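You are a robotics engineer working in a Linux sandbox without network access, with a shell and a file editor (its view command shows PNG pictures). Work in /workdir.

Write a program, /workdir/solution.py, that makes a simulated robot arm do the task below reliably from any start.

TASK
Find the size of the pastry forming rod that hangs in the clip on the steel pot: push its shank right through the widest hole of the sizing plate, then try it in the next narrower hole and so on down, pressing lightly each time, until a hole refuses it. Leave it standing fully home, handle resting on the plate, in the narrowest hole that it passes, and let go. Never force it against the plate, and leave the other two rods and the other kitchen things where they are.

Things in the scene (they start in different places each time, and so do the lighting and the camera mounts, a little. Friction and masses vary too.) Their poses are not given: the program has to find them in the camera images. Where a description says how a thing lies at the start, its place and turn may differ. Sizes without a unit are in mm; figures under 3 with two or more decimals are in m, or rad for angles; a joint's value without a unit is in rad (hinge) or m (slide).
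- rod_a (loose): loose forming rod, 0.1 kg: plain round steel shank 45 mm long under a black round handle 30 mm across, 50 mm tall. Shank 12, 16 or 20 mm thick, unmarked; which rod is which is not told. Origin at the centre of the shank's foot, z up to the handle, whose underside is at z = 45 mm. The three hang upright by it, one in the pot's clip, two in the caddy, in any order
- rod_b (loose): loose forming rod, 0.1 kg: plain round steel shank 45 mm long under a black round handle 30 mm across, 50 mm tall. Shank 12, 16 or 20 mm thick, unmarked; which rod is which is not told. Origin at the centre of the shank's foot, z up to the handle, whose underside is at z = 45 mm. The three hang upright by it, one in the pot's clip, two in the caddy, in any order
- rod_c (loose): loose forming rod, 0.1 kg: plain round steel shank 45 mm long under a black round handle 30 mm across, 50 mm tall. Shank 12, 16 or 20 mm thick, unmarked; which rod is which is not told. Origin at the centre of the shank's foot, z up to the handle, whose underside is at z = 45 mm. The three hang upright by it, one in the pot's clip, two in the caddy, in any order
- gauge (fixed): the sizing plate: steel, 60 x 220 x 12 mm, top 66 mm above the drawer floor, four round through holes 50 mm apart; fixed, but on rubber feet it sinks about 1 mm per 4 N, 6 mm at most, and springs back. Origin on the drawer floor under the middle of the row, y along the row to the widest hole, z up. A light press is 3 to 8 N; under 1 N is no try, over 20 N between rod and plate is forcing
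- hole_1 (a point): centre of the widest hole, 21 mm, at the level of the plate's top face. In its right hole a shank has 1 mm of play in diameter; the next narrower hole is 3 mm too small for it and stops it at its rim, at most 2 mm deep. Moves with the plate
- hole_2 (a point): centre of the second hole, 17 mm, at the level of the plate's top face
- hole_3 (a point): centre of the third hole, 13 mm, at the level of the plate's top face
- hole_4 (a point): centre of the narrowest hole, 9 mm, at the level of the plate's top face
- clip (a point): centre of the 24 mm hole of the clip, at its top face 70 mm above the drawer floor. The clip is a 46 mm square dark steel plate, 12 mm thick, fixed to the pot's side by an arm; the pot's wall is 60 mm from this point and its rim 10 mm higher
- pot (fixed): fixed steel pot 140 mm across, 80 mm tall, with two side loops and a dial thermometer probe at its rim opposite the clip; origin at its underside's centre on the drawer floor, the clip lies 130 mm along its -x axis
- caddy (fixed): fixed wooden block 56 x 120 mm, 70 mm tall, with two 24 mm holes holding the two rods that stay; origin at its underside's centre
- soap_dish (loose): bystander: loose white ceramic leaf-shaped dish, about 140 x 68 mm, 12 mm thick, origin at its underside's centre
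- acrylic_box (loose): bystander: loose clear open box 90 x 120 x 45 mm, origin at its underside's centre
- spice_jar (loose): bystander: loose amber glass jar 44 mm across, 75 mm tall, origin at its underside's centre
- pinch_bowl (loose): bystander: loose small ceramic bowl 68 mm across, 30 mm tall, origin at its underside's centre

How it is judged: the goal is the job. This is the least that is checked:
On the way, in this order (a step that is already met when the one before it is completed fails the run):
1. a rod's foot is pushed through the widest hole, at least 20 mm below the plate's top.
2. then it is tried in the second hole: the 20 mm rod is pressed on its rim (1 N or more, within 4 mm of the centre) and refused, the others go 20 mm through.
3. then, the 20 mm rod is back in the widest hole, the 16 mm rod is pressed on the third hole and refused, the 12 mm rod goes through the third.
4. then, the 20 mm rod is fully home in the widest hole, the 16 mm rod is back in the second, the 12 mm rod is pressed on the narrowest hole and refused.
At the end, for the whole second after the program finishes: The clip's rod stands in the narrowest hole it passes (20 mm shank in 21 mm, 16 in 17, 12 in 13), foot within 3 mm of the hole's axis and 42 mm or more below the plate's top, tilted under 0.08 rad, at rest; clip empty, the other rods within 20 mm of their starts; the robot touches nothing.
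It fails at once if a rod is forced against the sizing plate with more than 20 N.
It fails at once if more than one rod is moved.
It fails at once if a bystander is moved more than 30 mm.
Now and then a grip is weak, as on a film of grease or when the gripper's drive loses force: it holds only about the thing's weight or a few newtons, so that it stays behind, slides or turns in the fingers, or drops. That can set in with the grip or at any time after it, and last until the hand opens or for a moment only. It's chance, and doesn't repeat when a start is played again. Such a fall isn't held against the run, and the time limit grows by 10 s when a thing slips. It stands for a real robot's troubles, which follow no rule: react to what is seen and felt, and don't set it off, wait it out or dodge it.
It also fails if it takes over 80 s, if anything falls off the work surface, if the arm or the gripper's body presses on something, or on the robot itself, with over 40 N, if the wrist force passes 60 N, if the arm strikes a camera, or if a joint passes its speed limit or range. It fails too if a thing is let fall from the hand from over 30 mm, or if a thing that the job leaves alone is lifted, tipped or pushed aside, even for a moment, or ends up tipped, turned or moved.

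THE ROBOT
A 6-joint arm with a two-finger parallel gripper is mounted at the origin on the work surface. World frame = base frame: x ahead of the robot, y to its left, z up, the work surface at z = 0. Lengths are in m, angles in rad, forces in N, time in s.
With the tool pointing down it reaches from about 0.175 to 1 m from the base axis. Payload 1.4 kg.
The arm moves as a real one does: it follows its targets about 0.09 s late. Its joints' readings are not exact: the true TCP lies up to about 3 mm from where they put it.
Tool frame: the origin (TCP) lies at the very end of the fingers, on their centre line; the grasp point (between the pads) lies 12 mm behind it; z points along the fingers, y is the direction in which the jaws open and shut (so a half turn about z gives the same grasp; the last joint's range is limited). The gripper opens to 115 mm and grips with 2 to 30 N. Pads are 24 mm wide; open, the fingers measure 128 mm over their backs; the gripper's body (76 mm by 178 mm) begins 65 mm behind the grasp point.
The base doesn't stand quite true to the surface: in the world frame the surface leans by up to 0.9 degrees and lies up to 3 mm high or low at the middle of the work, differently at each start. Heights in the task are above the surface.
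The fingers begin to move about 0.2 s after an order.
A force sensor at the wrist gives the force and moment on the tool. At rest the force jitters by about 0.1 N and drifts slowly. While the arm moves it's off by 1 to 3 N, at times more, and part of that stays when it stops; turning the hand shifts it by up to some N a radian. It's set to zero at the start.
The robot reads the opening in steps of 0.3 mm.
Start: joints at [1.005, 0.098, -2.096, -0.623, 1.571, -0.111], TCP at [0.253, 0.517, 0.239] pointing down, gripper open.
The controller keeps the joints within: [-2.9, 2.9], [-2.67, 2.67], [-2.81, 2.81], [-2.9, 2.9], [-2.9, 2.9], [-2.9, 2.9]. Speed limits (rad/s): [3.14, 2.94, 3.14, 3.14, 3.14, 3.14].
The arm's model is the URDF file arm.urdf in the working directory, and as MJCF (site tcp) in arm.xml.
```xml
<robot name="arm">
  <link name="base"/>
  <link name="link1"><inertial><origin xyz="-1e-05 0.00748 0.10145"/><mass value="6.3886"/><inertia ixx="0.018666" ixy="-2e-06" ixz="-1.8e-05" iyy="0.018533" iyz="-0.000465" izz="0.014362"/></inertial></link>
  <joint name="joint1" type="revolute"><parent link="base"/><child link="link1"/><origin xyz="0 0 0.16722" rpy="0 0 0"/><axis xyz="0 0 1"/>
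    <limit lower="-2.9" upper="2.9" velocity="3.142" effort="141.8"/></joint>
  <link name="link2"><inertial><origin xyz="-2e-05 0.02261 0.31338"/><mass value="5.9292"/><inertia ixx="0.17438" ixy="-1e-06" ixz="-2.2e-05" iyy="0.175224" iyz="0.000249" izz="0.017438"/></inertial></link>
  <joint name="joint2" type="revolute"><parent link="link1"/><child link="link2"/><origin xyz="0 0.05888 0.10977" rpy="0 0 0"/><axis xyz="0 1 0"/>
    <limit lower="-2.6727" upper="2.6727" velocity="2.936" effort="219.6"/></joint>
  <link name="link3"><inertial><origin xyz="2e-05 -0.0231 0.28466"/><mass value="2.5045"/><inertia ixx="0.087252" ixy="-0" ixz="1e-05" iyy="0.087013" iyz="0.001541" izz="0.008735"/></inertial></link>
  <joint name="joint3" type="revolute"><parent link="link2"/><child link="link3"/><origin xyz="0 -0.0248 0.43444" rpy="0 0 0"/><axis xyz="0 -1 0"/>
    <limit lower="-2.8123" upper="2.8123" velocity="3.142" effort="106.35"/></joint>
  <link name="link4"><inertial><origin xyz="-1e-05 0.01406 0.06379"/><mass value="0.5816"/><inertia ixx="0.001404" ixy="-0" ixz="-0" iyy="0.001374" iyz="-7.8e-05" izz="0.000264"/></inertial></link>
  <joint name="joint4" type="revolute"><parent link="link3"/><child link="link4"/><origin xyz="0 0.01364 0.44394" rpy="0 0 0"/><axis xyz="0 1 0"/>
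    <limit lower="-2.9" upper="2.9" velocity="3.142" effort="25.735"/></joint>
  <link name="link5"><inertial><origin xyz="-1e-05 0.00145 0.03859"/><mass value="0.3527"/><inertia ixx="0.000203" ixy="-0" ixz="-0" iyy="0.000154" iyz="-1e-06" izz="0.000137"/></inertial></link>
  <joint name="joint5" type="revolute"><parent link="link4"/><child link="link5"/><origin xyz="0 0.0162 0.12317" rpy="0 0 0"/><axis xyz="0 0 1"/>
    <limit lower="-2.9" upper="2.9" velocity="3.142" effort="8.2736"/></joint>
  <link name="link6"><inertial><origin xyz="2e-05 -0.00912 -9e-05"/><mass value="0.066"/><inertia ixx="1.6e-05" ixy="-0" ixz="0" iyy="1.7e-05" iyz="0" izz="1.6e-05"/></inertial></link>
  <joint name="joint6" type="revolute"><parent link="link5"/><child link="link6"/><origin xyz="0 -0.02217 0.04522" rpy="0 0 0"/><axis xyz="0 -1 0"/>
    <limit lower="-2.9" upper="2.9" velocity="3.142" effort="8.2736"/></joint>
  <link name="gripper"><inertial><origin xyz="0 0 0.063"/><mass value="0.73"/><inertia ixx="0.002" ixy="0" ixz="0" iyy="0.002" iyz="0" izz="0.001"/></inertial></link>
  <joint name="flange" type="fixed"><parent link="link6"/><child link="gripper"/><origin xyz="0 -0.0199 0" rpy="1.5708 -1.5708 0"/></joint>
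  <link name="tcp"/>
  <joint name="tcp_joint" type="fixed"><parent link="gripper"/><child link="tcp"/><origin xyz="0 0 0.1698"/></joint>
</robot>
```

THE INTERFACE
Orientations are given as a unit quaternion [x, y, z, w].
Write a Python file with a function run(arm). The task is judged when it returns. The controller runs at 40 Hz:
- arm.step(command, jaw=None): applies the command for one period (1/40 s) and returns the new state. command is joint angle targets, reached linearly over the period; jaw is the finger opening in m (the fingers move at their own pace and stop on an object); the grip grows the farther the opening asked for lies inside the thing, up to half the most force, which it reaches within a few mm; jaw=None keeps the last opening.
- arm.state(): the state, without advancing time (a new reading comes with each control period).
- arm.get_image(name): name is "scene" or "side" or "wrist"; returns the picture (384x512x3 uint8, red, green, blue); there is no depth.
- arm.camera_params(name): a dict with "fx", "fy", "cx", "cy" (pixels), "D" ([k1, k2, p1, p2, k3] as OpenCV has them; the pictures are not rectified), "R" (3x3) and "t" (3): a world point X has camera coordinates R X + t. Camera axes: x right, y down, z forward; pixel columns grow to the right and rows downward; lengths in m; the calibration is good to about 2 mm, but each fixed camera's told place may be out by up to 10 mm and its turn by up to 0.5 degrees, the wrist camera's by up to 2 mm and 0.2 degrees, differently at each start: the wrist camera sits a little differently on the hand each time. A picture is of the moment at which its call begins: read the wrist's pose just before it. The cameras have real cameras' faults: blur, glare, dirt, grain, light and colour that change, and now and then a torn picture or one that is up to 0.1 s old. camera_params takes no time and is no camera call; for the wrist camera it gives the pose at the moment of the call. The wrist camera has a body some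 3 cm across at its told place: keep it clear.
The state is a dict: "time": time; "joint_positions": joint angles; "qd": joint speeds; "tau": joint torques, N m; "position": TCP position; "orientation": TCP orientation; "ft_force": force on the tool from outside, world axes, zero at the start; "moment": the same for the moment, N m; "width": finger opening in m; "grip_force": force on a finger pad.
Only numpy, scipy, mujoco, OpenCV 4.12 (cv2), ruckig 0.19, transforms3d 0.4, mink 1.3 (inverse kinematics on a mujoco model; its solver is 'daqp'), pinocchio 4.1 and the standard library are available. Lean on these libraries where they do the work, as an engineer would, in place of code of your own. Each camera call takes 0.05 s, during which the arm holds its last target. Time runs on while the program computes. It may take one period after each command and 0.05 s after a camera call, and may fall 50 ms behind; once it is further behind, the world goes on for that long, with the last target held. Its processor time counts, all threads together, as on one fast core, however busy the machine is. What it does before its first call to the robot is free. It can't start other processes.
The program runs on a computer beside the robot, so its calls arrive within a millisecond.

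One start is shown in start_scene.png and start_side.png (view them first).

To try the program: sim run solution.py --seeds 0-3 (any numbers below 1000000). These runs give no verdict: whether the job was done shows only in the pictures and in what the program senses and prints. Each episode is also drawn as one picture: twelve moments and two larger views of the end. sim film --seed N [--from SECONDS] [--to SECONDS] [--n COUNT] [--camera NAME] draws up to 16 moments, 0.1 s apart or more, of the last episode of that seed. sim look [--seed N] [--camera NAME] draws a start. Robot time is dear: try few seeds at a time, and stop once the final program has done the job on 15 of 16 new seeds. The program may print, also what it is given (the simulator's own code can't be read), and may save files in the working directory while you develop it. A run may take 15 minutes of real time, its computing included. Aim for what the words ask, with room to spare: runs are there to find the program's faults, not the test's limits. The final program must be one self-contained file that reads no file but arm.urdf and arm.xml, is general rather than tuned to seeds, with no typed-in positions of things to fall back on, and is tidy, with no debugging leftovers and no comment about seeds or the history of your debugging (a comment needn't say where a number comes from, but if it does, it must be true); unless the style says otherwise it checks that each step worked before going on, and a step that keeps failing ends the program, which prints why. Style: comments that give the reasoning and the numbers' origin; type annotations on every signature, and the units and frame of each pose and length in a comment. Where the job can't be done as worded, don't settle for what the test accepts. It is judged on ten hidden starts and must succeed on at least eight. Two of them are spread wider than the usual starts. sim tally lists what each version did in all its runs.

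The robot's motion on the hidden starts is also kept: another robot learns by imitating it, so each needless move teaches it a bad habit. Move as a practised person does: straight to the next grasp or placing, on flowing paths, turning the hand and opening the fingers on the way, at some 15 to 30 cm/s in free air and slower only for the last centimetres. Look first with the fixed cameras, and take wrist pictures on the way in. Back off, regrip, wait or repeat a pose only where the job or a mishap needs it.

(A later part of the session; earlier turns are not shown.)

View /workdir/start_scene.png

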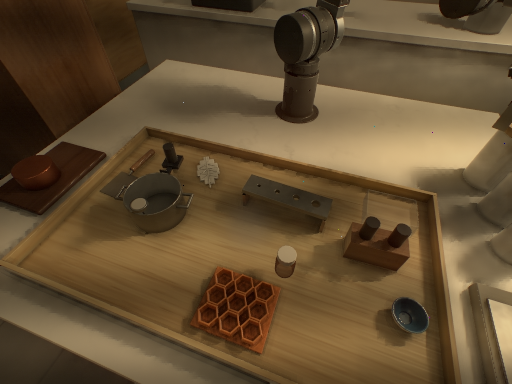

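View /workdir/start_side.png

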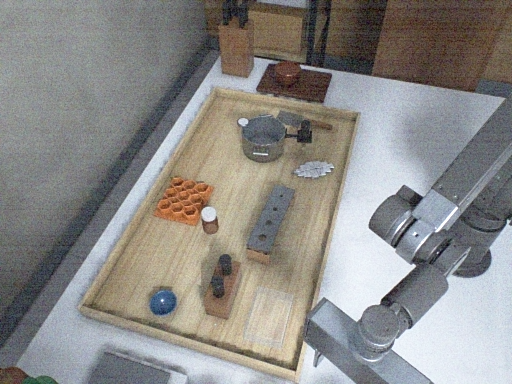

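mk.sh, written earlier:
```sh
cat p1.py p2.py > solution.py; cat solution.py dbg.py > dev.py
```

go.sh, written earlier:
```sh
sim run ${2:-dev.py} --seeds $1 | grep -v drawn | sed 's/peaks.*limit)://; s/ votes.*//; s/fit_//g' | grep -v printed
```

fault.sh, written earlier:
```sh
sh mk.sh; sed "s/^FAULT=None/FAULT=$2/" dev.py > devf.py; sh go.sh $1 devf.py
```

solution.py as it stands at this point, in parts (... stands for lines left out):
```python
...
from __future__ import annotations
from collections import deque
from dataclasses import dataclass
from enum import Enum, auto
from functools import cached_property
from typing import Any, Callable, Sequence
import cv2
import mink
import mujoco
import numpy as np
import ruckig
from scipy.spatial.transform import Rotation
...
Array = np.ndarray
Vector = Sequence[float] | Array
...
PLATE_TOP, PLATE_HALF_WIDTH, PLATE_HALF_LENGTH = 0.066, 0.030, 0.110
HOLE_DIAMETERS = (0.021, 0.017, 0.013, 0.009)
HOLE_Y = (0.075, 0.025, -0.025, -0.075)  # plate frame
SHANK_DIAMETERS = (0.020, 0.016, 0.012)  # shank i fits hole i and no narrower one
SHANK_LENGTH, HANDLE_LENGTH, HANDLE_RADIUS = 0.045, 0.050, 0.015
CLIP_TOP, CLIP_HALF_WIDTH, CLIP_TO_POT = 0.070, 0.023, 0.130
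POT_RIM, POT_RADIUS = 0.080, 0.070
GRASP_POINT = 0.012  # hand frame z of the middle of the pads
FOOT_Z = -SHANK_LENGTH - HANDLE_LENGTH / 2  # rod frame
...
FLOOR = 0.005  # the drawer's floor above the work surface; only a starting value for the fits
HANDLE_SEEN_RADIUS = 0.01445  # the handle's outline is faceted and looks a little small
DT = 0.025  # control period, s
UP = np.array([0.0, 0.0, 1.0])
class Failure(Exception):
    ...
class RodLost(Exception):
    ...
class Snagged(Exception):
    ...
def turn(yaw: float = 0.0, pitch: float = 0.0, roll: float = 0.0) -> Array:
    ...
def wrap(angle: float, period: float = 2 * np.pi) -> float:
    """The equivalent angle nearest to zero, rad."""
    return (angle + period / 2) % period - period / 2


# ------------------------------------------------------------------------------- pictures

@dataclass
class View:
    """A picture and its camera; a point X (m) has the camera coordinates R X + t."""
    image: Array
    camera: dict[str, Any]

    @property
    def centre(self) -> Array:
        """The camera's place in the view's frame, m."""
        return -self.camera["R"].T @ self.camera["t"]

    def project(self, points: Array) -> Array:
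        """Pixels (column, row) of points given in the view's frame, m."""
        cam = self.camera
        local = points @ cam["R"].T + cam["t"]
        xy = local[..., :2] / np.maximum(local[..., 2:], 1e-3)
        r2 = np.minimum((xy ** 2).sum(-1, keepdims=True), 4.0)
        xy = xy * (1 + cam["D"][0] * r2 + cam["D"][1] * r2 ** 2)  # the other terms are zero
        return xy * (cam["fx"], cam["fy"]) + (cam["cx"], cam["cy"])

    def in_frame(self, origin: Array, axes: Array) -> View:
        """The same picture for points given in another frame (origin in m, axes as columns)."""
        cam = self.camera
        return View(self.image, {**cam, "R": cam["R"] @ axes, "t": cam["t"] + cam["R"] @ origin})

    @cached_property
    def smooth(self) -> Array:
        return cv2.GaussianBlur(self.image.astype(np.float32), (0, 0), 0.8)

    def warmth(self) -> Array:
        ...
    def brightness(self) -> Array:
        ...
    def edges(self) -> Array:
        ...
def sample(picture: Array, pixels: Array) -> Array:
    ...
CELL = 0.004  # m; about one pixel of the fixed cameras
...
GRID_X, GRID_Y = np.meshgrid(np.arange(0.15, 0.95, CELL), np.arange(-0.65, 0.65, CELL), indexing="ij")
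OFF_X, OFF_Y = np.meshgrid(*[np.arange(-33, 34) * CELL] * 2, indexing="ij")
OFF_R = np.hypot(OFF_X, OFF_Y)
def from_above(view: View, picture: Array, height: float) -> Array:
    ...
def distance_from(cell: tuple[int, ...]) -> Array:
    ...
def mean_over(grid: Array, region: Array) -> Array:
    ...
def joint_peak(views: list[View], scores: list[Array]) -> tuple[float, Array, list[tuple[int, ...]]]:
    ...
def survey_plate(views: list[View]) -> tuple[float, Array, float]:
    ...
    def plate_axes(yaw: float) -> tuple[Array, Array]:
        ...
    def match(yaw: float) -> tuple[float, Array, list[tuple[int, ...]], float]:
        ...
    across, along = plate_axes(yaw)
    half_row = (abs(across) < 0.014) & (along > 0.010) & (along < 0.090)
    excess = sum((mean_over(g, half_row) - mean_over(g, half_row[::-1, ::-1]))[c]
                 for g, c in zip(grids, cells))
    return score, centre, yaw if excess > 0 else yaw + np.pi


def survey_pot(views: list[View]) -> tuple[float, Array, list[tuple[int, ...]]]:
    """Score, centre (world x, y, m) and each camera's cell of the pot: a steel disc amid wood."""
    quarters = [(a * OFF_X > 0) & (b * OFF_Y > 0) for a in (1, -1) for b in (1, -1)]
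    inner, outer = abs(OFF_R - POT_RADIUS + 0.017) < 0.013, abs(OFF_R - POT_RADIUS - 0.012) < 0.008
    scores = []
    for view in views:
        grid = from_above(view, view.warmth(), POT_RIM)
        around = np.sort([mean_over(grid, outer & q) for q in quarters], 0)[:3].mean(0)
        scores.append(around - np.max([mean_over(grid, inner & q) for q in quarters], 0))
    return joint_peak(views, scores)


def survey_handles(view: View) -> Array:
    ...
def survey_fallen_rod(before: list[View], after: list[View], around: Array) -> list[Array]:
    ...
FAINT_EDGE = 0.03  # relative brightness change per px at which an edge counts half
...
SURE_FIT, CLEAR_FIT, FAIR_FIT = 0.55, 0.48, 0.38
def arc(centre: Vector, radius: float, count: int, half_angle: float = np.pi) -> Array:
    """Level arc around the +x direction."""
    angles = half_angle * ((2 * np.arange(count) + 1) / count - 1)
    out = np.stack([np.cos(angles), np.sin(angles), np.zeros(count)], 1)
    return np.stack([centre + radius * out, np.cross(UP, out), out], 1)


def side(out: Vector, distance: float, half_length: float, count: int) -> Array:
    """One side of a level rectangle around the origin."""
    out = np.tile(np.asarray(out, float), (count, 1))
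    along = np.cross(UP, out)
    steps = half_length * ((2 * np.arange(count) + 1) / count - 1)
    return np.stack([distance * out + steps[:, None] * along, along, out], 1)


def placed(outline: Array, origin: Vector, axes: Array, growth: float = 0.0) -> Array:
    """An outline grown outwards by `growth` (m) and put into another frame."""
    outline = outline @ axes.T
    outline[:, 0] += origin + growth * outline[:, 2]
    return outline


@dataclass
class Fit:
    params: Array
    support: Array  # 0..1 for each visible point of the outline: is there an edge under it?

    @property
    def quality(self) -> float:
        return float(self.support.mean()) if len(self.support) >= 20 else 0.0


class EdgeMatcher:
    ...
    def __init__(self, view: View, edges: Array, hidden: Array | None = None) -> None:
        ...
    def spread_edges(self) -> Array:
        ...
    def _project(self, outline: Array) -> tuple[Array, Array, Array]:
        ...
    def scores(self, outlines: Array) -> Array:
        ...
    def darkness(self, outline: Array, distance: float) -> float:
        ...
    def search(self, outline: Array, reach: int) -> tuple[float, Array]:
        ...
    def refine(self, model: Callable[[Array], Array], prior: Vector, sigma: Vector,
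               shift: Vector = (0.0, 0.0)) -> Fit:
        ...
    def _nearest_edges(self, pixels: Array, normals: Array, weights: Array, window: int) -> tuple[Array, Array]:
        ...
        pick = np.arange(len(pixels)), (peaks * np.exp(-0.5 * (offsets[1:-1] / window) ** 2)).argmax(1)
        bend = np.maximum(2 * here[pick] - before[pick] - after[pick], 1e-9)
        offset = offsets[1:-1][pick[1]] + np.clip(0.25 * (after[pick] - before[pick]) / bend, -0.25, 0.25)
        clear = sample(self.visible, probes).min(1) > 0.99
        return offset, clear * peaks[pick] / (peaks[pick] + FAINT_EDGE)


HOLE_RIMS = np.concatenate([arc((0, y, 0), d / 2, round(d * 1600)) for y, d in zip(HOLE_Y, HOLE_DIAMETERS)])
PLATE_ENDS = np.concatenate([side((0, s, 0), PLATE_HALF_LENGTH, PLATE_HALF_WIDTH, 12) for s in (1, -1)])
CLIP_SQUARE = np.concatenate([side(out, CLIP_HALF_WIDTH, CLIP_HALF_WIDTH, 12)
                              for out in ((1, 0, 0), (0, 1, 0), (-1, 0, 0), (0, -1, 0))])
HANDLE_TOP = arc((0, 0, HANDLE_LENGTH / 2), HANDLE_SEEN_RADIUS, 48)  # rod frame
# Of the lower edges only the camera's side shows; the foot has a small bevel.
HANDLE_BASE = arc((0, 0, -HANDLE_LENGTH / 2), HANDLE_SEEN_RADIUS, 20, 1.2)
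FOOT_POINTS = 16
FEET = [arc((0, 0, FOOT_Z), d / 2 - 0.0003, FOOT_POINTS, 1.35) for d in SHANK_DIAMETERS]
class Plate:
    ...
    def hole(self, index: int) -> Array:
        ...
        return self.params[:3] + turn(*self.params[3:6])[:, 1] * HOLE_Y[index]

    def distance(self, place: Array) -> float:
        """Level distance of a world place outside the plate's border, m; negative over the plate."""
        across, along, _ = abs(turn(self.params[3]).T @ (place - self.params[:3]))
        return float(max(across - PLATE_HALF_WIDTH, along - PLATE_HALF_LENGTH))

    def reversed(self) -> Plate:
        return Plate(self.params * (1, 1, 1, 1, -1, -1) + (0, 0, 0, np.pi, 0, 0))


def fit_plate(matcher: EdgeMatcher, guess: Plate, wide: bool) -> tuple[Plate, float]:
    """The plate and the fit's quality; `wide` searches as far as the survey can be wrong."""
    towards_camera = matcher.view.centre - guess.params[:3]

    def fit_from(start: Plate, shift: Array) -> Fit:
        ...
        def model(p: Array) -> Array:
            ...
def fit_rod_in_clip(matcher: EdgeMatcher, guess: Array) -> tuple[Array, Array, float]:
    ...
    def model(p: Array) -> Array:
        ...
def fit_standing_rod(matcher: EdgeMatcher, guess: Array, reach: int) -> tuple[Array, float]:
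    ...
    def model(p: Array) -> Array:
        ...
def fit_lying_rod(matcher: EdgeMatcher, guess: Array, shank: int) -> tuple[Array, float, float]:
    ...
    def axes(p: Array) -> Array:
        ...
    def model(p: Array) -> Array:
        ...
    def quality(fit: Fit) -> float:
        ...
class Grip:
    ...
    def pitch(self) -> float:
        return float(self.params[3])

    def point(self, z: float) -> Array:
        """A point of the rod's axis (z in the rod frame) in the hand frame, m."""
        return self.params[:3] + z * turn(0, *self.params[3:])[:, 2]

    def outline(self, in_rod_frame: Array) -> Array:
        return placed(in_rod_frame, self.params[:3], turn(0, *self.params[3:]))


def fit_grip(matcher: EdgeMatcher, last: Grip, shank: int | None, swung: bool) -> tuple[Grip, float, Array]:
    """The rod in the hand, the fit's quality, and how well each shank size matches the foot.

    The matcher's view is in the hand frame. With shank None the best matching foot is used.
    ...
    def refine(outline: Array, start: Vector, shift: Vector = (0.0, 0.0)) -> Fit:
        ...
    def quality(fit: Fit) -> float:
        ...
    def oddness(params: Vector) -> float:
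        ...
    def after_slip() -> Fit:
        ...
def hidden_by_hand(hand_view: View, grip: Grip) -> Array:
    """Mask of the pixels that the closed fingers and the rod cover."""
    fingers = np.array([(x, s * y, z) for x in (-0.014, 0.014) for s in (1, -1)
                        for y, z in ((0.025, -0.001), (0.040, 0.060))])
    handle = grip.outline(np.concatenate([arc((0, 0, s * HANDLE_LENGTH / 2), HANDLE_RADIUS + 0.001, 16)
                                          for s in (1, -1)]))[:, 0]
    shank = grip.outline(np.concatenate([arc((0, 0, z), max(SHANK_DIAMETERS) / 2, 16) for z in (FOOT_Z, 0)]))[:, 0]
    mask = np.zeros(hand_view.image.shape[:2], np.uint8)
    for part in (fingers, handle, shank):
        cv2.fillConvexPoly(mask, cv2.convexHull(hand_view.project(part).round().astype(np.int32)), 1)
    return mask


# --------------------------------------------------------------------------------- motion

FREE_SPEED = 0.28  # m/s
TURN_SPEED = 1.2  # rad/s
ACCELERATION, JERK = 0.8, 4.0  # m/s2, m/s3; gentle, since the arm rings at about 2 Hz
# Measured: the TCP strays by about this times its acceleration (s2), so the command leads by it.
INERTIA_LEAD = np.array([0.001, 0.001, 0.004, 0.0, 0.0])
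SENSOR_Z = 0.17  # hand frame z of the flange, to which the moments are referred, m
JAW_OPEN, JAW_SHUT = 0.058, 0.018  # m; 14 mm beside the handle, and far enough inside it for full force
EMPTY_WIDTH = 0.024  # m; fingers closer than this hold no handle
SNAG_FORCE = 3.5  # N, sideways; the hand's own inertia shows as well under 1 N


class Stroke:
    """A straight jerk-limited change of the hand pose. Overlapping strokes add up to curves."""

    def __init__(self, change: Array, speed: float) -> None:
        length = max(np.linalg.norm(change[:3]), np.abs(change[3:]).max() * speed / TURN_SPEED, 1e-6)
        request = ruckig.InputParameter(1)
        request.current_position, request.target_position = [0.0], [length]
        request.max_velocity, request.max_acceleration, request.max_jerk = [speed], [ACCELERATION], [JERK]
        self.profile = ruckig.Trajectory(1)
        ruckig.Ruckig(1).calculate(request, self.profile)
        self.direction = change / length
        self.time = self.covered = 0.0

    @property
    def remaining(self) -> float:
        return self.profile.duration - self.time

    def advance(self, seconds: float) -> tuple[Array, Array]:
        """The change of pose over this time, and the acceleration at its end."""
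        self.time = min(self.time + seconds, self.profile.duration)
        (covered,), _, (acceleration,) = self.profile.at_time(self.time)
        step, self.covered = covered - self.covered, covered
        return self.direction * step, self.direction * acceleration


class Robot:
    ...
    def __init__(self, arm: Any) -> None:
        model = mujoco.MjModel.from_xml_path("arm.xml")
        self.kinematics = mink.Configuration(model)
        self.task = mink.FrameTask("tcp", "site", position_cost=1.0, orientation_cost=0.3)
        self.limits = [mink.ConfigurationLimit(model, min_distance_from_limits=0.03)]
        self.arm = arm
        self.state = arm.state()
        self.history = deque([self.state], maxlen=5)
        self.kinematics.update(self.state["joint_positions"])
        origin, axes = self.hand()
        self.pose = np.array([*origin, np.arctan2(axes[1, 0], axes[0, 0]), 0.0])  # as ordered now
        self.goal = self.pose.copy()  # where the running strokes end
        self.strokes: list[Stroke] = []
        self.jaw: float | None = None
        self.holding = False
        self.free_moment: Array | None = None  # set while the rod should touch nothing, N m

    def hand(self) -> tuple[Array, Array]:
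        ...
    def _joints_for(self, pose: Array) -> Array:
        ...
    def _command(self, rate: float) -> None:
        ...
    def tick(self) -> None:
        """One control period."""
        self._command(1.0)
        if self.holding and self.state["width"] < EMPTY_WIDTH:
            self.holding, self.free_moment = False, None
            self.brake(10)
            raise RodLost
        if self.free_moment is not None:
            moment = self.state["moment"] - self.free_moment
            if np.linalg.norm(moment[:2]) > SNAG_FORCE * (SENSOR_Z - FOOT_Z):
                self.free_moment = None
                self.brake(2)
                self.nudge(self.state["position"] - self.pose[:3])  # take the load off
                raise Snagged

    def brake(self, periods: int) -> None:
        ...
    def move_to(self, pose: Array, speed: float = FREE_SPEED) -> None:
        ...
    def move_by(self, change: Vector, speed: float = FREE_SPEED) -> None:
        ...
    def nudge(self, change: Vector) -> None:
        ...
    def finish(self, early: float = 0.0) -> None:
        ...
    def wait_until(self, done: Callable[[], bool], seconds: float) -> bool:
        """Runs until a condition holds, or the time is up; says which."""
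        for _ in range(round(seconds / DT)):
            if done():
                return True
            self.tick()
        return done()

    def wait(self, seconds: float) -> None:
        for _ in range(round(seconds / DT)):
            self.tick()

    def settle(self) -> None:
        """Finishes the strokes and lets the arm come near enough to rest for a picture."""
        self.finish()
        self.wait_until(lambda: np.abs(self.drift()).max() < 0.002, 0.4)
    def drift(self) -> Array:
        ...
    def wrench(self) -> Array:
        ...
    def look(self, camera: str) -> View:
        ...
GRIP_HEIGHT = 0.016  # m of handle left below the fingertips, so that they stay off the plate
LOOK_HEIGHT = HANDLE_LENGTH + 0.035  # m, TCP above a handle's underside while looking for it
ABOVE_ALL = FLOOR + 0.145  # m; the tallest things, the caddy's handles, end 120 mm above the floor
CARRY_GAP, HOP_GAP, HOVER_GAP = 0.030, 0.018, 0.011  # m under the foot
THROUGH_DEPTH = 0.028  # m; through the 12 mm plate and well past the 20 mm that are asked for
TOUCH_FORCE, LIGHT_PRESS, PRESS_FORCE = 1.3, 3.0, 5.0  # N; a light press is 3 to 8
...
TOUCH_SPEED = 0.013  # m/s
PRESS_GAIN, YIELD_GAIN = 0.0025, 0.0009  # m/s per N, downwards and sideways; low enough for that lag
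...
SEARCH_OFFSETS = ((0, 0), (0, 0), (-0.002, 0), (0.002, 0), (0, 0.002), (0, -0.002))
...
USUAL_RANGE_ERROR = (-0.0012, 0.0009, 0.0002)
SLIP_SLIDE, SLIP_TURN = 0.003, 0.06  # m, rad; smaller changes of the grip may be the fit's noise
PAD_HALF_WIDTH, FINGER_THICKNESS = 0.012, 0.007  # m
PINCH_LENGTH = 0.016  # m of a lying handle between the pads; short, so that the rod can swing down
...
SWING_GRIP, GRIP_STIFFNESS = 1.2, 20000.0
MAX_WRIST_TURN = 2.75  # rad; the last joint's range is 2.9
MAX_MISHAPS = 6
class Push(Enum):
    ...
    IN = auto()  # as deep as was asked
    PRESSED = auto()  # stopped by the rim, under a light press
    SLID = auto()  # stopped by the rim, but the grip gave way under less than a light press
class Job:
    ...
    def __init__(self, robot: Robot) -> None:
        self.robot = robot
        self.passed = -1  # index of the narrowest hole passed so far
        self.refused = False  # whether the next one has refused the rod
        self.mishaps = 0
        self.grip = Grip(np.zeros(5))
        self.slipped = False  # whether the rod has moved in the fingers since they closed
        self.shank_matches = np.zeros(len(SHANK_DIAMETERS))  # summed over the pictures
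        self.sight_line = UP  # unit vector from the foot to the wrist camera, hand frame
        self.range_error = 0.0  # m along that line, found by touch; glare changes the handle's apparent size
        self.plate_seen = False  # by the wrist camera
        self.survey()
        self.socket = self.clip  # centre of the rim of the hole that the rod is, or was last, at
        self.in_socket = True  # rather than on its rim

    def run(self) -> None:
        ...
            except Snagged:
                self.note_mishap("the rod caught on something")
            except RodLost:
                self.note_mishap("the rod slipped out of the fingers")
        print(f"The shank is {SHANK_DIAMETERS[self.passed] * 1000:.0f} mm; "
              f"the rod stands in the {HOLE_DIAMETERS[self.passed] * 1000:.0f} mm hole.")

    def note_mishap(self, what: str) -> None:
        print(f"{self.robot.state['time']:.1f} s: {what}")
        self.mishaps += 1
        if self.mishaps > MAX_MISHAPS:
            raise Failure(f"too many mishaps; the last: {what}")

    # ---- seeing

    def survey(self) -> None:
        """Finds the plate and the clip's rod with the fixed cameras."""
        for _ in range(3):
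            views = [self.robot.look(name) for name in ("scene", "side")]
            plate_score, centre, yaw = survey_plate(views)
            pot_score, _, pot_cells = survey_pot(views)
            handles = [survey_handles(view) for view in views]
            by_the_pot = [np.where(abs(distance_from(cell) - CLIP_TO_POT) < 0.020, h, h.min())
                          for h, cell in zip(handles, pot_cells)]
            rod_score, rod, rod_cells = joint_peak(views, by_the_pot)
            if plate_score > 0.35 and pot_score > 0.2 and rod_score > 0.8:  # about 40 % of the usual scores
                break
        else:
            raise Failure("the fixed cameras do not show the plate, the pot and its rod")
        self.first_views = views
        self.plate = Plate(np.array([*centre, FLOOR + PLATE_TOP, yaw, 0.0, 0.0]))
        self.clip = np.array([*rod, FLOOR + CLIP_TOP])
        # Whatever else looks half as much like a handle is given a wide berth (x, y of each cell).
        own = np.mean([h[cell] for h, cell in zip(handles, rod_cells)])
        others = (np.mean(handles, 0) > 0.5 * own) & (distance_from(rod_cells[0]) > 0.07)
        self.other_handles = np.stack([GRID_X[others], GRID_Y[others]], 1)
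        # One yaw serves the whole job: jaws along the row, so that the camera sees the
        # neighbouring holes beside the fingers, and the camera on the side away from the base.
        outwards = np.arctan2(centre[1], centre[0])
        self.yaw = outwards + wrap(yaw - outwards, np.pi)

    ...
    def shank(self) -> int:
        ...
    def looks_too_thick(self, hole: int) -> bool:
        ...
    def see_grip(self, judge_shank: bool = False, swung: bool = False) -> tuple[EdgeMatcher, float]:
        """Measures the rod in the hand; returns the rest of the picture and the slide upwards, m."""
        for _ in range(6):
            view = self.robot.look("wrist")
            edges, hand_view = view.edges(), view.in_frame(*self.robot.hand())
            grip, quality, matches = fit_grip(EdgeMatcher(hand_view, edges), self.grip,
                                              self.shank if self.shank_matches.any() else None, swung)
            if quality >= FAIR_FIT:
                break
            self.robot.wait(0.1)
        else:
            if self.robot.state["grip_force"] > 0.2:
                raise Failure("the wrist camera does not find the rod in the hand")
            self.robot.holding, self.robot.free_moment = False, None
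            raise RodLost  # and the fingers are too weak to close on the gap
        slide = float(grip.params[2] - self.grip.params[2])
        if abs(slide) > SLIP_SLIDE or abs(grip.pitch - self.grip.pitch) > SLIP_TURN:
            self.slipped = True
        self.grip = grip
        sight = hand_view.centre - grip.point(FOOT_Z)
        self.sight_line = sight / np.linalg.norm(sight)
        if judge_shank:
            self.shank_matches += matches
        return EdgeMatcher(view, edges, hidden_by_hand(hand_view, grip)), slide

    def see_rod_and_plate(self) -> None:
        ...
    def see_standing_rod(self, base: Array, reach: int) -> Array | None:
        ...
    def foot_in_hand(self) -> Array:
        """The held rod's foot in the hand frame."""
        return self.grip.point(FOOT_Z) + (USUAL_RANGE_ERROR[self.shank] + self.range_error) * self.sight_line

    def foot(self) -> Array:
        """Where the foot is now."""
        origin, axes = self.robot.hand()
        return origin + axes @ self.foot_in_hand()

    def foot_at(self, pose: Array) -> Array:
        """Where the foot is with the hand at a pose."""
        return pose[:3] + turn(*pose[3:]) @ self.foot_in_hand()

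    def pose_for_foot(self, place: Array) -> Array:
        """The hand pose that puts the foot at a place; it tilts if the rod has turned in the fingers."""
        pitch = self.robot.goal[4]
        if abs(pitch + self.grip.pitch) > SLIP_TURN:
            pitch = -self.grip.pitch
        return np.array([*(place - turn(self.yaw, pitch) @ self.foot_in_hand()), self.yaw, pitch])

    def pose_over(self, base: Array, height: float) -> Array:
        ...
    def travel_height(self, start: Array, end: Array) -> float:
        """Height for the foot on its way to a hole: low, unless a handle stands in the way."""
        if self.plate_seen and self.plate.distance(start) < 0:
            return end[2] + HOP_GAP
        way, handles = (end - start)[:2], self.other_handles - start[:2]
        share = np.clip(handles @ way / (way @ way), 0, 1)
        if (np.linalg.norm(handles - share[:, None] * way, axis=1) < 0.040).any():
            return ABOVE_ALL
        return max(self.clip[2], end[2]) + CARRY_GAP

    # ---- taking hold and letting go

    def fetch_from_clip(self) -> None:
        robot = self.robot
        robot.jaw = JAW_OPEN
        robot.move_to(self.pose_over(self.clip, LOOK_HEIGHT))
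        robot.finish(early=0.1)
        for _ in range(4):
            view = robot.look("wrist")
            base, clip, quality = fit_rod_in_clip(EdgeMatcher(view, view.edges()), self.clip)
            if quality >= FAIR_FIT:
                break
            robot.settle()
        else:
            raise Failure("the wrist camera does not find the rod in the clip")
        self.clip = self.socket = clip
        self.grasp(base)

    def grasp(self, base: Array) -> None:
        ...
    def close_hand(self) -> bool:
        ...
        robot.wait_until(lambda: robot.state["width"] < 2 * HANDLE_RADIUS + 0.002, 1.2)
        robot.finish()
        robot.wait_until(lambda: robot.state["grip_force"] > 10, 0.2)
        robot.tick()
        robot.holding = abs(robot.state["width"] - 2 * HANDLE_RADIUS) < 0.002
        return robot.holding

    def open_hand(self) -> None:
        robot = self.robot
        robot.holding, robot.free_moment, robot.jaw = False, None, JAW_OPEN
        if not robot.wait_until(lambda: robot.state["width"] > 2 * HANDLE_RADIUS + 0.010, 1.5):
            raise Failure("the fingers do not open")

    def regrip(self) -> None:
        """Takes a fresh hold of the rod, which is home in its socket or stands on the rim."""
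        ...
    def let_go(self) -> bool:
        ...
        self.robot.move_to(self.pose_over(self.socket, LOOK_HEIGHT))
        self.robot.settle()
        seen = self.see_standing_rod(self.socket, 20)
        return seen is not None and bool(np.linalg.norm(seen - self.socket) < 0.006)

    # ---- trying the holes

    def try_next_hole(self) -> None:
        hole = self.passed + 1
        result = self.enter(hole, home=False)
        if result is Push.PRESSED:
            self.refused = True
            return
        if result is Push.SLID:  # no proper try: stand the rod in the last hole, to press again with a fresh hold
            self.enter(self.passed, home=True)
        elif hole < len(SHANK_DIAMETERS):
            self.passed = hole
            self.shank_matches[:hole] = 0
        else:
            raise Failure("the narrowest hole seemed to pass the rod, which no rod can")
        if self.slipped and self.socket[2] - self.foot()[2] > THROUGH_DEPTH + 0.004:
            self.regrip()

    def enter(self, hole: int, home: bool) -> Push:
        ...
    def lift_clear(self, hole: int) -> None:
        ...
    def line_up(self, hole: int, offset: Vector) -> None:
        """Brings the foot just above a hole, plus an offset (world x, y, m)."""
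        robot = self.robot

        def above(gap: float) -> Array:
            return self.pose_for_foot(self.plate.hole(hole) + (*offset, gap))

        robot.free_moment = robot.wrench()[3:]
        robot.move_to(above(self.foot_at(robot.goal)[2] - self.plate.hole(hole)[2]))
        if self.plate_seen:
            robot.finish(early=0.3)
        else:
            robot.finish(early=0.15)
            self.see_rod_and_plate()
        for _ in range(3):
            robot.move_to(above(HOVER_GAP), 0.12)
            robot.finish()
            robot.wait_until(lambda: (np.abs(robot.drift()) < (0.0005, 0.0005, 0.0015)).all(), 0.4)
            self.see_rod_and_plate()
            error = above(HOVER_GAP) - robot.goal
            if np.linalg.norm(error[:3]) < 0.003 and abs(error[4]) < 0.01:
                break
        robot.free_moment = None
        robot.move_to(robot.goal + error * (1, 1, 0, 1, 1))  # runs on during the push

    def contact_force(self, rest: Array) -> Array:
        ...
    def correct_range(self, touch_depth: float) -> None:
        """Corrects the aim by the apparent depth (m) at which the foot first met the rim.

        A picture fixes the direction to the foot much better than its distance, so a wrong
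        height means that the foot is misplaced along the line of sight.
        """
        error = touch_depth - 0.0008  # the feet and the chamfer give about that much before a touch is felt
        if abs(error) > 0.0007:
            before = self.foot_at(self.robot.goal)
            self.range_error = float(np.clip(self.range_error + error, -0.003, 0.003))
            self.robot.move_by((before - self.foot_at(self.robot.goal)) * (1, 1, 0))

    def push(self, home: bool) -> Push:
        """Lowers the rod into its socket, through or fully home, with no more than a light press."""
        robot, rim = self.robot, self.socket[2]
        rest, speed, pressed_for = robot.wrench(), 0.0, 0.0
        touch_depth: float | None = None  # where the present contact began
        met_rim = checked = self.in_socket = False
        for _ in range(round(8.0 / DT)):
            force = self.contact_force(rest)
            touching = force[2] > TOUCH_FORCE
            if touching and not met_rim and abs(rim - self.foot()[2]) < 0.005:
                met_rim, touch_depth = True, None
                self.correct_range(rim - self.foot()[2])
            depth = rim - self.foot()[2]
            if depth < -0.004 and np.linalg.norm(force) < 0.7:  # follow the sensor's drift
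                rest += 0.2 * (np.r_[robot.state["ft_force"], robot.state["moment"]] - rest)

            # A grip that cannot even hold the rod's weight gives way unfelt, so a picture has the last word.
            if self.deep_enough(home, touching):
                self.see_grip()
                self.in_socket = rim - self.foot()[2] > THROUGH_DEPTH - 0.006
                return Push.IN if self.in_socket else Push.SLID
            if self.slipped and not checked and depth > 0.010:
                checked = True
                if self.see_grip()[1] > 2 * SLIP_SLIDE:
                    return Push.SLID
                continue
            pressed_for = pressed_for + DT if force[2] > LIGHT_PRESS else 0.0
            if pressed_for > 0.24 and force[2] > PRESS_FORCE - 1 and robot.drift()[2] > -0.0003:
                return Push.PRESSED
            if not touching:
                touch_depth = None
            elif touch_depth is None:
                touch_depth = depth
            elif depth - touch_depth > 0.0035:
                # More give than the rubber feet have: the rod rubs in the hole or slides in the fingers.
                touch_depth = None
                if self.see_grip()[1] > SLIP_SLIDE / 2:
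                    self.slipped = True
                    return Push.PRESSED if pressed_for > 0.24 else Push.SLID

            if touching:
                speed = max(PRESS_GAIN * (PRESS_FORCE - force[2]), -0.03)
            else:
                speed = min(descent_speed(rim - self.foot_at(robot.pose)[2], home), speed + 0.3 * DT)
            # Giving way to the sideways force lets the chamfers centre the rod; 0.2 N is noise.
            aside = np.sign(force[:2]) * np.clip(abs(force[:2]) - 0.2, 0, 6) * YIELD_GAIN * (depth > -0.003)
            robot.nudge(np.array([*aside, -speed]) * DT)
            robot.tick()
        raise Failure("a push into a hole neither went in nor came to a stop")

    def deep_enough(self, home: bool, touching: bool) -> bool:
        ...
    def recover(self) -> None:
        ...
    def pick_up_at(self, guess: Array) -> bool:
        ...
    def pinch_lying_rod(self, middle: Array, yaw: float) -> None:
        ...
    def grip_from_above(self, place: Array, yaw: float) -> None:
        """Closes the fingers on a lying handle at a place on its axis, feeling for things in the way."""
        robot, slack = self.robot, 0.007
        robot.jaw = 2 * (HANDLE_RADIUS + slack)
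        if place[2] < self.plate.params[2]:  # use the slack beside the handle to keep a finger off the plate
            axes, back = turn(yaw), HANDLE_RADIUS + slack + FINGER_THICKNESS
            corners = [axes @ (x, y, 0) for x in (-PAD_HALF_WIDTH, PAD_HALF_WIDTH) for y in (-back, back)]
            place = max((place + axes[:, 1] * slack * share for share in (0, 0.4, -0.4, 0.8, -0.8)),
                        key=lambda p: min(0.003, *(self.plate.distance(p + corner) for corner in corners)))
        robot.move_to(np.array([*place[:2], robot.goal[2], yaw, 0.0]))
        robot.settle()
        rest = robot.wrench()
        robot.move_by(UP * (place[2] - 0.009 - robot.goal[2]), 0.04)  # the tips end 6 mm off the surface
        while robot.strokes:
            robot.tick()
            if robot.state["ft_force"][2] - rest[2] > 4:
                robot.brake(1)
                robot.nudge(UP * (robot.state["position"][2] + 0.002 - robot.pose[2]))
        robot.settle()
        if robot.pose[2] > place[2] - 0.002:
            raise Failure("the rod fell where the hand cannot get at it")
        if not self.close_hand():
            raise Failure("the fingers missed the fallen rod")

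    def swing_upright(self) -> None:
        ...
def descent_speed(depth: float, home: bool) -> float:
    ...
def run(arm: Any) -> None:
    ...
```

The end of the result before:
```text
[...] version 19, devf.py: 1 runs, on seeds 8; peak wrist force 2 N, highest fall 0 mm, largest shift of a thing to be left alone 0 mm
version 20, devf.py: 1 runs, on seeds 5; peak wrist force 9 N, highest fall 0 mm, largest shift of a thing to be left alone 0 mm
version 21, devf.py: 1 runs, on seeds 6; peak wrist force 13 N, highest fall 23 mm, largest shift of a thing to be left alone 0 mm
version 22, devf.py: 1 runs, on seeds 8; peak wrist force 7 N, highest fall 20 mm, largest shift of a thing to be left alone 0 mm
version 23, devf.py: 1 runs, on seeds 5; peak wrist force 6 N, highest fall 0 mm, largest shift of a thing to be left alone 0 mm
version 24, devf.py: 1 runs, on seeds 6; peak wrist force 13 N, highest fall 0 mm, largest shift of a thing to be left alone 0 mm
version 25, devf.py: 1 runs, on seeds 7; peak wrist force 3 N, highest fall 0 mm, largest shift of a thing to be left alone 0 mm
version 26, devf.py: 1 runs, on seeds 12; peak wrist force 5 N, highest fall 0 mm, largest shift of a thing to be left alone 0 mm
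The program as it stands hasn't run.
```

```bash
cd /workdir && python3 - <<'E'
import re
s=open('p2.py').read()
s=s.replace("""SNAG_FORCE = 3.5  # N, sideways; the hand's own inertia shows as well under 1 N
""","""# Forces on the foot (N) that stop a move through free air. Sideways, the hand's own inertia shows as
# well under 1 N in the moment; upwards, the sensor is off by up to about 3 N while the arm moves.
SNAG_SIDEWAYS, SNAG_UPWARDS = 3.5, 6.0
""")
s=s.replace("""        self.free_moment: Array | None = None  # set while the rod should touch nothing, N m
""","""        self.free_wrench: Array | None = None  # as from wrench(); set while the rod should touch nothing
""")
s=s.replace("""        if self.free_moment is not None:
            moment = self.state["moment"] - self.free_moment
            if np.linalg.norm(moment[:2]) > SNAG_FORCE * (SENSOR_Z - FOOT_Z):
""","""        if self.free_wrench is not None:
            load = np.r_[self.state["ft_force"], self.state["moment"]] - self.free_wrench
            if load[2] > SNAG_UPWARDS or np.linalg.norm(load[3:5]) > SNAG_SIDEWAYS * (SENSOR_Z - FOOT_Z):
""")
s=s.replace("robot.free_moment = robot.wrench()[3:]","robot.free_wrench = robot.wrench()")
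s=s.replace("free_moment","free_wrench")
s=s.replace("""        if abs(error) > 0.0007:
""","""        if abs(error) > 0.0007 and not self.slipped:  # a sliding rod's depth says nothing about the picture
""")
s=s.replace("pot_score, _, pot_cells = survey_pot(views)","pot_score, pot_cells = survey_pot(views)")
open('p2.py','w').write(s)
s=open('p1.py').read()
s=s.replace('''def survey_pot(views: list[View]) -> tuple[float, Array, list[tuple[int, ...]]]:
    """Score, centre (world x, y, m) and each camera's cell of the pot: a steel disc amid wood."""''','''def survey_pot(views: list[View]) -> tuple[float, list[tuple[int, ...]]]:
    """Score of the pot, a steel disc amid wood, and the grid cell of its centre for each camera."""''')
s=s.replace("""    return joint_peak(views, scores)


def survey_handles""","""    score, _, cells = joint_peak(views, scores)
    return score, cells


def survey_handles""")
open('p1.py','w').write(s)
E
sh mk.sh
python3 - <<'E'
import pickle,glob,os,numpy as np
fs=sorted(glob.glob('/workdir/data/run_*.pkl'),key=os.path.getmtime)
for f in fs[-45:]:
    try: L=pickle.load(open(f,'rb'))
    except Exception as e: continue
    S=L['steps']
    if not S: continue
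    F=np.array([s['ft_force'][2] for _,_,s in S]);P=np.array([s['position'] for _,_,s in S]);W=np.array([s['width'] for _,_,s in S])
    v=np.r_[0,np.linalg.norm(np.diff(P,axis=0),axis=1)]*40
    m=(v>0.07)&(W<0.032)&(W>.025)
    if m.any(): print(os.path.basename(f),len(S)/40,F[m].min().round(1),F[m].max().round(1))
E
python3 -m pyflakes solution.py; awk 'length>120' solution.py
```

```text
run_7153309125.pkl 16.4 -2.4 0.1
run_7168698189.pkl 23.325 -2.8 0.1
run_7170203768.pkl 23.1 -2.1 0.3
run_7176063622.pkl 26.675 -2.0 0.3
run_7366367312.pkl 16.425 -2.2 -0.0
run_7374494426.pkl 19.975 -1.9 0.3
run_7376679050.pkl 20.3 -2.0 0.3
run_7384752027.pkl 22.5 -2.5 -0.0
run_7417996237.pkl 16.5 -2.2 0.4
run_7422956594.pkl 17.175 -2.4 0.7
run_7433974996.pkl 20.775 -2.2 0.1
run_7441952127.pkl 20.8 -2.1 0.1
run_7741767696.pkl 16.725 -2.9 -0.3
run_7742842326.pkl 16.7 -2.2 0.6
run_7749193537.pkl 19.55 -2.3 0.3
run_7752804696.pkl 21.95 -2.4 0.2
run_7870253501.pkl 13.475 -2.2 0.3
run_7871122729.pkl 13.3 -2.0 0.7
run_7872489332.pkl 13.35 -2.1 0.3
run_7872778680.pkl 13.95 -2.3 0.6
run_8031365129.pkl 14.175 -2.2 0.5
run_8035721805.pkl 14.8 -2.0 0.2
run_8110566172.pkl 14.45 -1.6 0.2
run_8115999419.pkl 15.5 -1.8 0.5
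run_8221358127.pkl 13.15 -2.3 0.0
run_8243849564.pkl 21.275 -3.0 0.1
run_8321821582.pkl 26.4 -2.5 0.1
run_8322859048.pkl 27.025 -2.8 0.2
run_8430501690.pkl 27.725 -2.7 0.3
run_8431010553.pkl 27.4 -2.3 0.1
run_8778630254.pkl 38.225 -2.3 0.7
run_8789455623.pkl 40.525 -2.6 0.0
run_8947210500.pkl 47.3 -2.8 0.4
run_9048224885.pkl 19.75 -2.3 1.2
run_9122227358.pkl 16.95 -2.4 0.2
run_9185841769.pkl 16.95 -2.1 0.9
run_9269544813.pkl 22.475 -2.3 0.2
run_9426277777.pkl 51.6 -2.2 4.4
run_9731514295.pkl 22.075 -2.3 0.7
run_9790329957.pkl 23.3 -2.3 0.8
run_9847360785.pkl 17.625 -2.0 4.9
run_9913229505.pkl 16.95 -2.2 0.0
run_12055929.pkl 27.8 -2.1 1.6
```

```bash
cd /workdir && python3 - <<'E'
s=open('p2.py').read()
s=s.replace("""        if abs(error) > 0.0007 and not self.slipped:  # a sliding rod's depth says nothing about the picture
""","""        if abs(error) > 0.0007:
""")
s=s.replace("""        self.plate_seen = False  # by""","""        self.confirmed_range_error = 0.0  # its value at the last picture of the rod
        self.plate_seen = False  # by""")
s=s.replace("""            self.slipped = True
        self.grip = grip
""","""            self.slipped = True
        if abs(slide) > SLIP_SLIDE / 2:  # the depth of a sliding rod's touch says nothing about the range
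            self.range_error = self.confirmed_range_error
        self.grip, self.confirmed_range_error = grip, self.range_error
""")
open('p2.py','w').write(s)
E
sh mk.sh; python3 - <<'E'
import ast
t=ast.parse(open('/workdir/solution.py').read())
for n in ast.walk(t):
    if isinstance(n,ast.FunctionDef):
        if n.returns is None or any(a.annotation is None and a.arg!='self' for a in n.args.args): print('ann',n.name)
names={}
for n in ast.walk(t):
    if isinstance(n,ast.Name): names.setdefault(n.id,[0,0])[isinstance(n.ctx,ast.Load)]+=1
    if isinstance(n,ast.Attribute): names.setdefault(n.attr,[0,0])[isinstance(n.ctx,ast.Load)]+=1
print([k for k,v in names.items() if v[1]==0])
print([n.name for n in ast.walk(t) if isinstance(n,(ast.FunctionDef,ast.ClassDef)) and n.name not in names])
E
sh go.sh 100-103
```

```text
['_', 'current_position', 'target_position', 'max_velocity', 'max_acceleration', 'max_jerk']
['__init__', '__init__', '__init__', '__init__']
seed 100: ran (19.42 s, 0.53 s of it while the program computed)
   {'wrist_N': 6.57, 'joint_speed': 0.22}
    10.7 push home=False IN depth=26.0 Fz=0.8 Fxy=0.6 yield=[-0.1  0. ] dur=1.6 re=0.0 slip=False
    13.2 push home=False PRESSED depth=2.0 Fz=5.8 Fxy=0.8 yield=[-0.1  0. ] dur=1.0 re=0.0 slip=False
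    16.8 push home=True IN depth=45.3 Fz=2.4 Fxy=1.8 yield=[-0.2  0.1] dur=2.3 re=0.0 slip=False
    The shank is 20 mm; the rod stands in the 21 mm hole.
    data/run_139225758.pkl {'rod_in_clip': (1, 0.65), 'standing_rod': (2, 0.77), 'grip': (9, 0.56), 'plate': (6, 0.29)}
seed 101: ran (22.12 s, 0.27 s of it while the program computed)
   {'wrist_N': 5.07, 'joint_speed': 0.21}
    9.9 push home=False IN depth=27.2 Fz=0.9 Fxy=0.1 yield=[0. 0.] dur=1.6 re=0.0 slip=False
    13.2 push home=False IN depth=26.3 Fz=0.6 Fxy=0.1 yield=[0. 0.] dur=1.6 re=0.0 slip=False
    15.8 push home=False PRESSED depth=1.4 Fz=6.0 Fxy=1.0 yield=[-0.2  0. ] dur=1.0 re=0.0 slip=False
    19.5 push home=True IN depth=44.8 Fz=2.3 Fxy=0.4 yield=[0. 0.] dur=2.2 re=0.0 slip=False
    The shank is 16 mm; the rod stands in the 17 mm hole.
    data/run_144468382.pkl {'rod_in_clip': (1, 0.66), 'standing_rod': (2, 0.84), 'grip': (12, 0.65), 'plate': (7, 0.33)}
seed 102: ran (25.84 s, 0.52 s of it while the program computed)
   {'wrist_N': 7.06, 'joint_speed': 0.21}
    10.5 push home=False IN depth=26.7 Fz=0.8 Fxy=0.1 yield=[0. 0.] dur=1.6 re=0.0 slip=False
    13.8 push home=False IN depth=27.0 Fz=0.7 Fxy=0.1 yield=[0. 0.] dur=1.6 re=0.0 slip=False
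    17.0 push home=False IN depth=26.4 Fz=0.5 Fxy=0.5 yield=[-0.  0.] dur=1.6 re=0.0 slip=False
    19.7 push home=False PRESSED depth=1.6 Fz=6.2 Fxy=1.3 yield=[-0.2  0.1] dur=1.0 re=0.0 slip=False
    23.2 push home=True IN depth=45.4 Fz=3.0 Fxy=1.2 yield=[-0.  0.] dur=2.2 re=0.0 slip=False
    The shank is 12 mm; the rod stands in the 13 mm hole.
    data/run_150813794.pkl {'rod_in_clip': (1, 0.66), 'standing_rod': (2, 0.79), 'grip': (15, 0.61), 'plate': (8, 0.34)}
seed 103: ran (25.65 s, 0.53 s of it while the program computed)
   {'wrist_N': 5.67, 'joint_speed': 0.22}
    10.5 push home=False IN depth=26.3 Fz=0.7 Fxy=0.1 yield=[0. 0.] dur=1.6 re=0.0 slip=False
    13.7 push home=False IN depth=25.6 Fz=0.5 Fxy=0.1 yield=[0. 0.] dur=1.6 re=0.0 slip=False
    16.8 push home=False IN depth=26.2 Fz=0.7 Fxy=0.1 yield=[0. 0.] dur=1.6 re=0.0 slip=False
    19.3 push home=False PRESSED depth=1.9 Fz=6.9 Fxy=0.8 yield=[0.3 0.1] dur=0.9 re=-1.3 slip=False
    23.0 push home=True IN depth=45.5 Fz=2.4 Fxy=0.5 yield=[-0.  0.] dur=2.3 re=-1.3 slip=False
    The shank is 12 mm; the rod stands in the 13 mm hole.
    data/run_149067005.pkl {'rod_in_clip': (1, 0.61), 'standing_rod': (2, 0.6), 'grip': (15, 0.65), 'plate': (8, 0.33)}
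4 run
```

```bash
cd /workdir && python3 - <<'E'
def rep(f,pairs):
    s=open(f).read()
    for a,b in pairs:
        assert s.count(a)==1,a
        s=s.replace(a,b)
    open(f,'w').write(s)
rep('p2.py',[
("# about 40 % of the usual scores","# about a third of the usual scores"),
("SENSOR_Z = 0.17  # hand frame z of the flange, to which the moments are referred, m","SENSOR_Z = 0.17  # m, hand frame z of the flange in arm.urdf, taken as the force sensor's place"),
("""    def __init__(self, change: Array, speed: float) -> None:
""","""    def __init__(self, change: Array, speed: float) -> None:
        \"\"\"`change` is a difference of hand poses (world, m and rad); `speed` is in m/s.\"\"\"
"""),
("""    def remaining(self) -> float:
""","""    def remaining(self) -> float:
        \"\"\"Time left, s.\"\"\"
"""),
('''"""The change of pose over this time, and the acceleration at its end."""''','''"""The change of the hand pose over this time, and its acceleration at the end."""'''),
('''"""One control period."""''','''"""One control period; raises if the rod is lost or meets something in free air."""'''),
("""    def wait(self, seconds: float) -> None:
""","""    def wait(self, seconds: float) -> None:
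        \"\"\"Lets the strokes and the fingers run on for a time.\"\"\"
"""),
("""    def note_mishap(self, what: str) -> None:
""","""    def note_mishap(self, what: str) -> None:
        \"\"\"Reports a mishap, and gives up when they keep coming.\"\"\"
"""),
("""    def fetch_from_clip(self) -> None:
""","""    def fetch_from_clip(self) -> None:
        \"\"\"Goes to the clip, finds the rod with the wrist camera on the way in, and takes it.\"\"\"
"""),
("""    def open_hand(self) -> None:
""","""    def open_hand(self) -> None:
        \"\"\"Opens the fingers and waits until they are 5 mm clear of the handle on each side.\"\"\"
"""),
("""    def try_next_hole(self) -> None:
""","""    def try_next_hole(self) -> None:
        \"\"\"Tries the hole after the narrowest one passed, and notes the outcome.\"\"\"
"""),
('''"""The held rod's foot in the hand frame."""''','''"""The held rod's foot in the hand frame, m."""'''),
('''"""Where the foot is now."""''','''"""Where the foot is now, world, m."""'''),
('''"""Where the foot is with the hand at a pose."""''','''"""Where the foot is (world, m) with the hand at a pose."""'''),
('''"""The hand pose that puts the foot at a place; it tilts if the rod has turned in the fingers."""''','''"""The hand pose that puts the foot at a place (world, m); it tilts if the rod has turned in the fingers."""'''),
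('''"""Height for the foot on its way to a hole: low, unless a handle stands in the way."""''','''"""World z (m) for the foot on its way between two places: low, unless a handle stands in the way."""'''),
("""        self.grip = Grip(np.zeros(5))
""","""        self.grip = Grip(np.zeros(5))  # set when the fingers close
"""),
("robot, slack = self.robot, 0.007\n","robot, slack = self.robot, 0.007  # m between each pad and the handle\n"),
])
rep('p1.py',[
("""class Fit:
    params: Array
""","""class Fit:
    \"\"\"A model's fitted parameters (m and rad), and how well the picture bears them out.\"\"\"
    params: Array
"""),
("""    def smooth(self) -> Array:
""","""    def smooth(self) -> Array:
        \"\"\"The picture with its grain blurred away.\"\"\"
"""),
("""    def reversed(self) -> Plate:
""","""    def reversed(self) -> Plate:
        \"\"\"The same plate with its widest hole at the other end.\"\"\"
"""),
("""    def outline(self, in_rod_frame: Array) -> Array:
""","""    def outline(self, in_rod_frame: Array) -> Array:
        \"\"\"An outline of the rod in the hand frame, m.\"\"\"
"""),
('''"""Level arc around the +x direction."""''','''"""Outline of a level arc around the +x direction; centre and radius in m, in the caller's frame."""'''),
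('''"""One side of a level rectangle around the origin."""''','''"""Outline of one side of a level rectangle, `distance` m from the origin in the direction `out`."""'''),
("HOLE_RIMS = np","# Outlines in the plate's frame, and in the clip's (origin in the middle of its top face), m.\nHOLE_RIMS = np"),
])
E
sh mk.sh; python3 -m pyflakes solution.py; awk 'length>120' solution.py; grep -n -i "seed\|debug\|todo" solution.py; sh fault.sh 12 "('lift_clear',2,0,0.02996,99)"
```

```text
seed 12: ran (26.59 s, 0.42 s of it while the program computed)
   {'wrist_N': 8.39, 'joint_speed': 0.23}
    10.2 push home=False IN depth=23.1 Fz=0.7 Fxy=0.4 yield=[-0.  0.] dur=1.6 re=0.0 slip=True
    13.2 push home=True SLID depth=2.2 Fz=3.1 Fxy=0.2 yield=[-0.3  0.1] dur=1.3 re=0.0 slip=True
    16.8 push home=True IN depth=43.5 Fz=2.0 Fxy=0.5 yield=[0. 0.] dur=2.1 re=0.0 slip=True
    16.8 s: the rod moved in the fingers; taking a fresh hold
    20.4 push home=False PRESSED depth=-1.7 Fz=9.8 Fxy=2.1 yield=[ 0.7 -0.3] dur=0.5 re=-3.0 slip=False
    24.0 push home=True IN depth=44.2 Fz=1.8 Fxy=0.2 yield=[0. 0.] dur=2.2 re=0.0 slip=True
    The shank is 20 mm; the rod stands in the 21 mm hole.
    data/run_280646303.pkl {'rod_in_clip': (1, 0.67), 'standing_rod': (3, 0.74), 'grip': (20, 0.59), 'plate': (8, 0.33)}
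1 run
```

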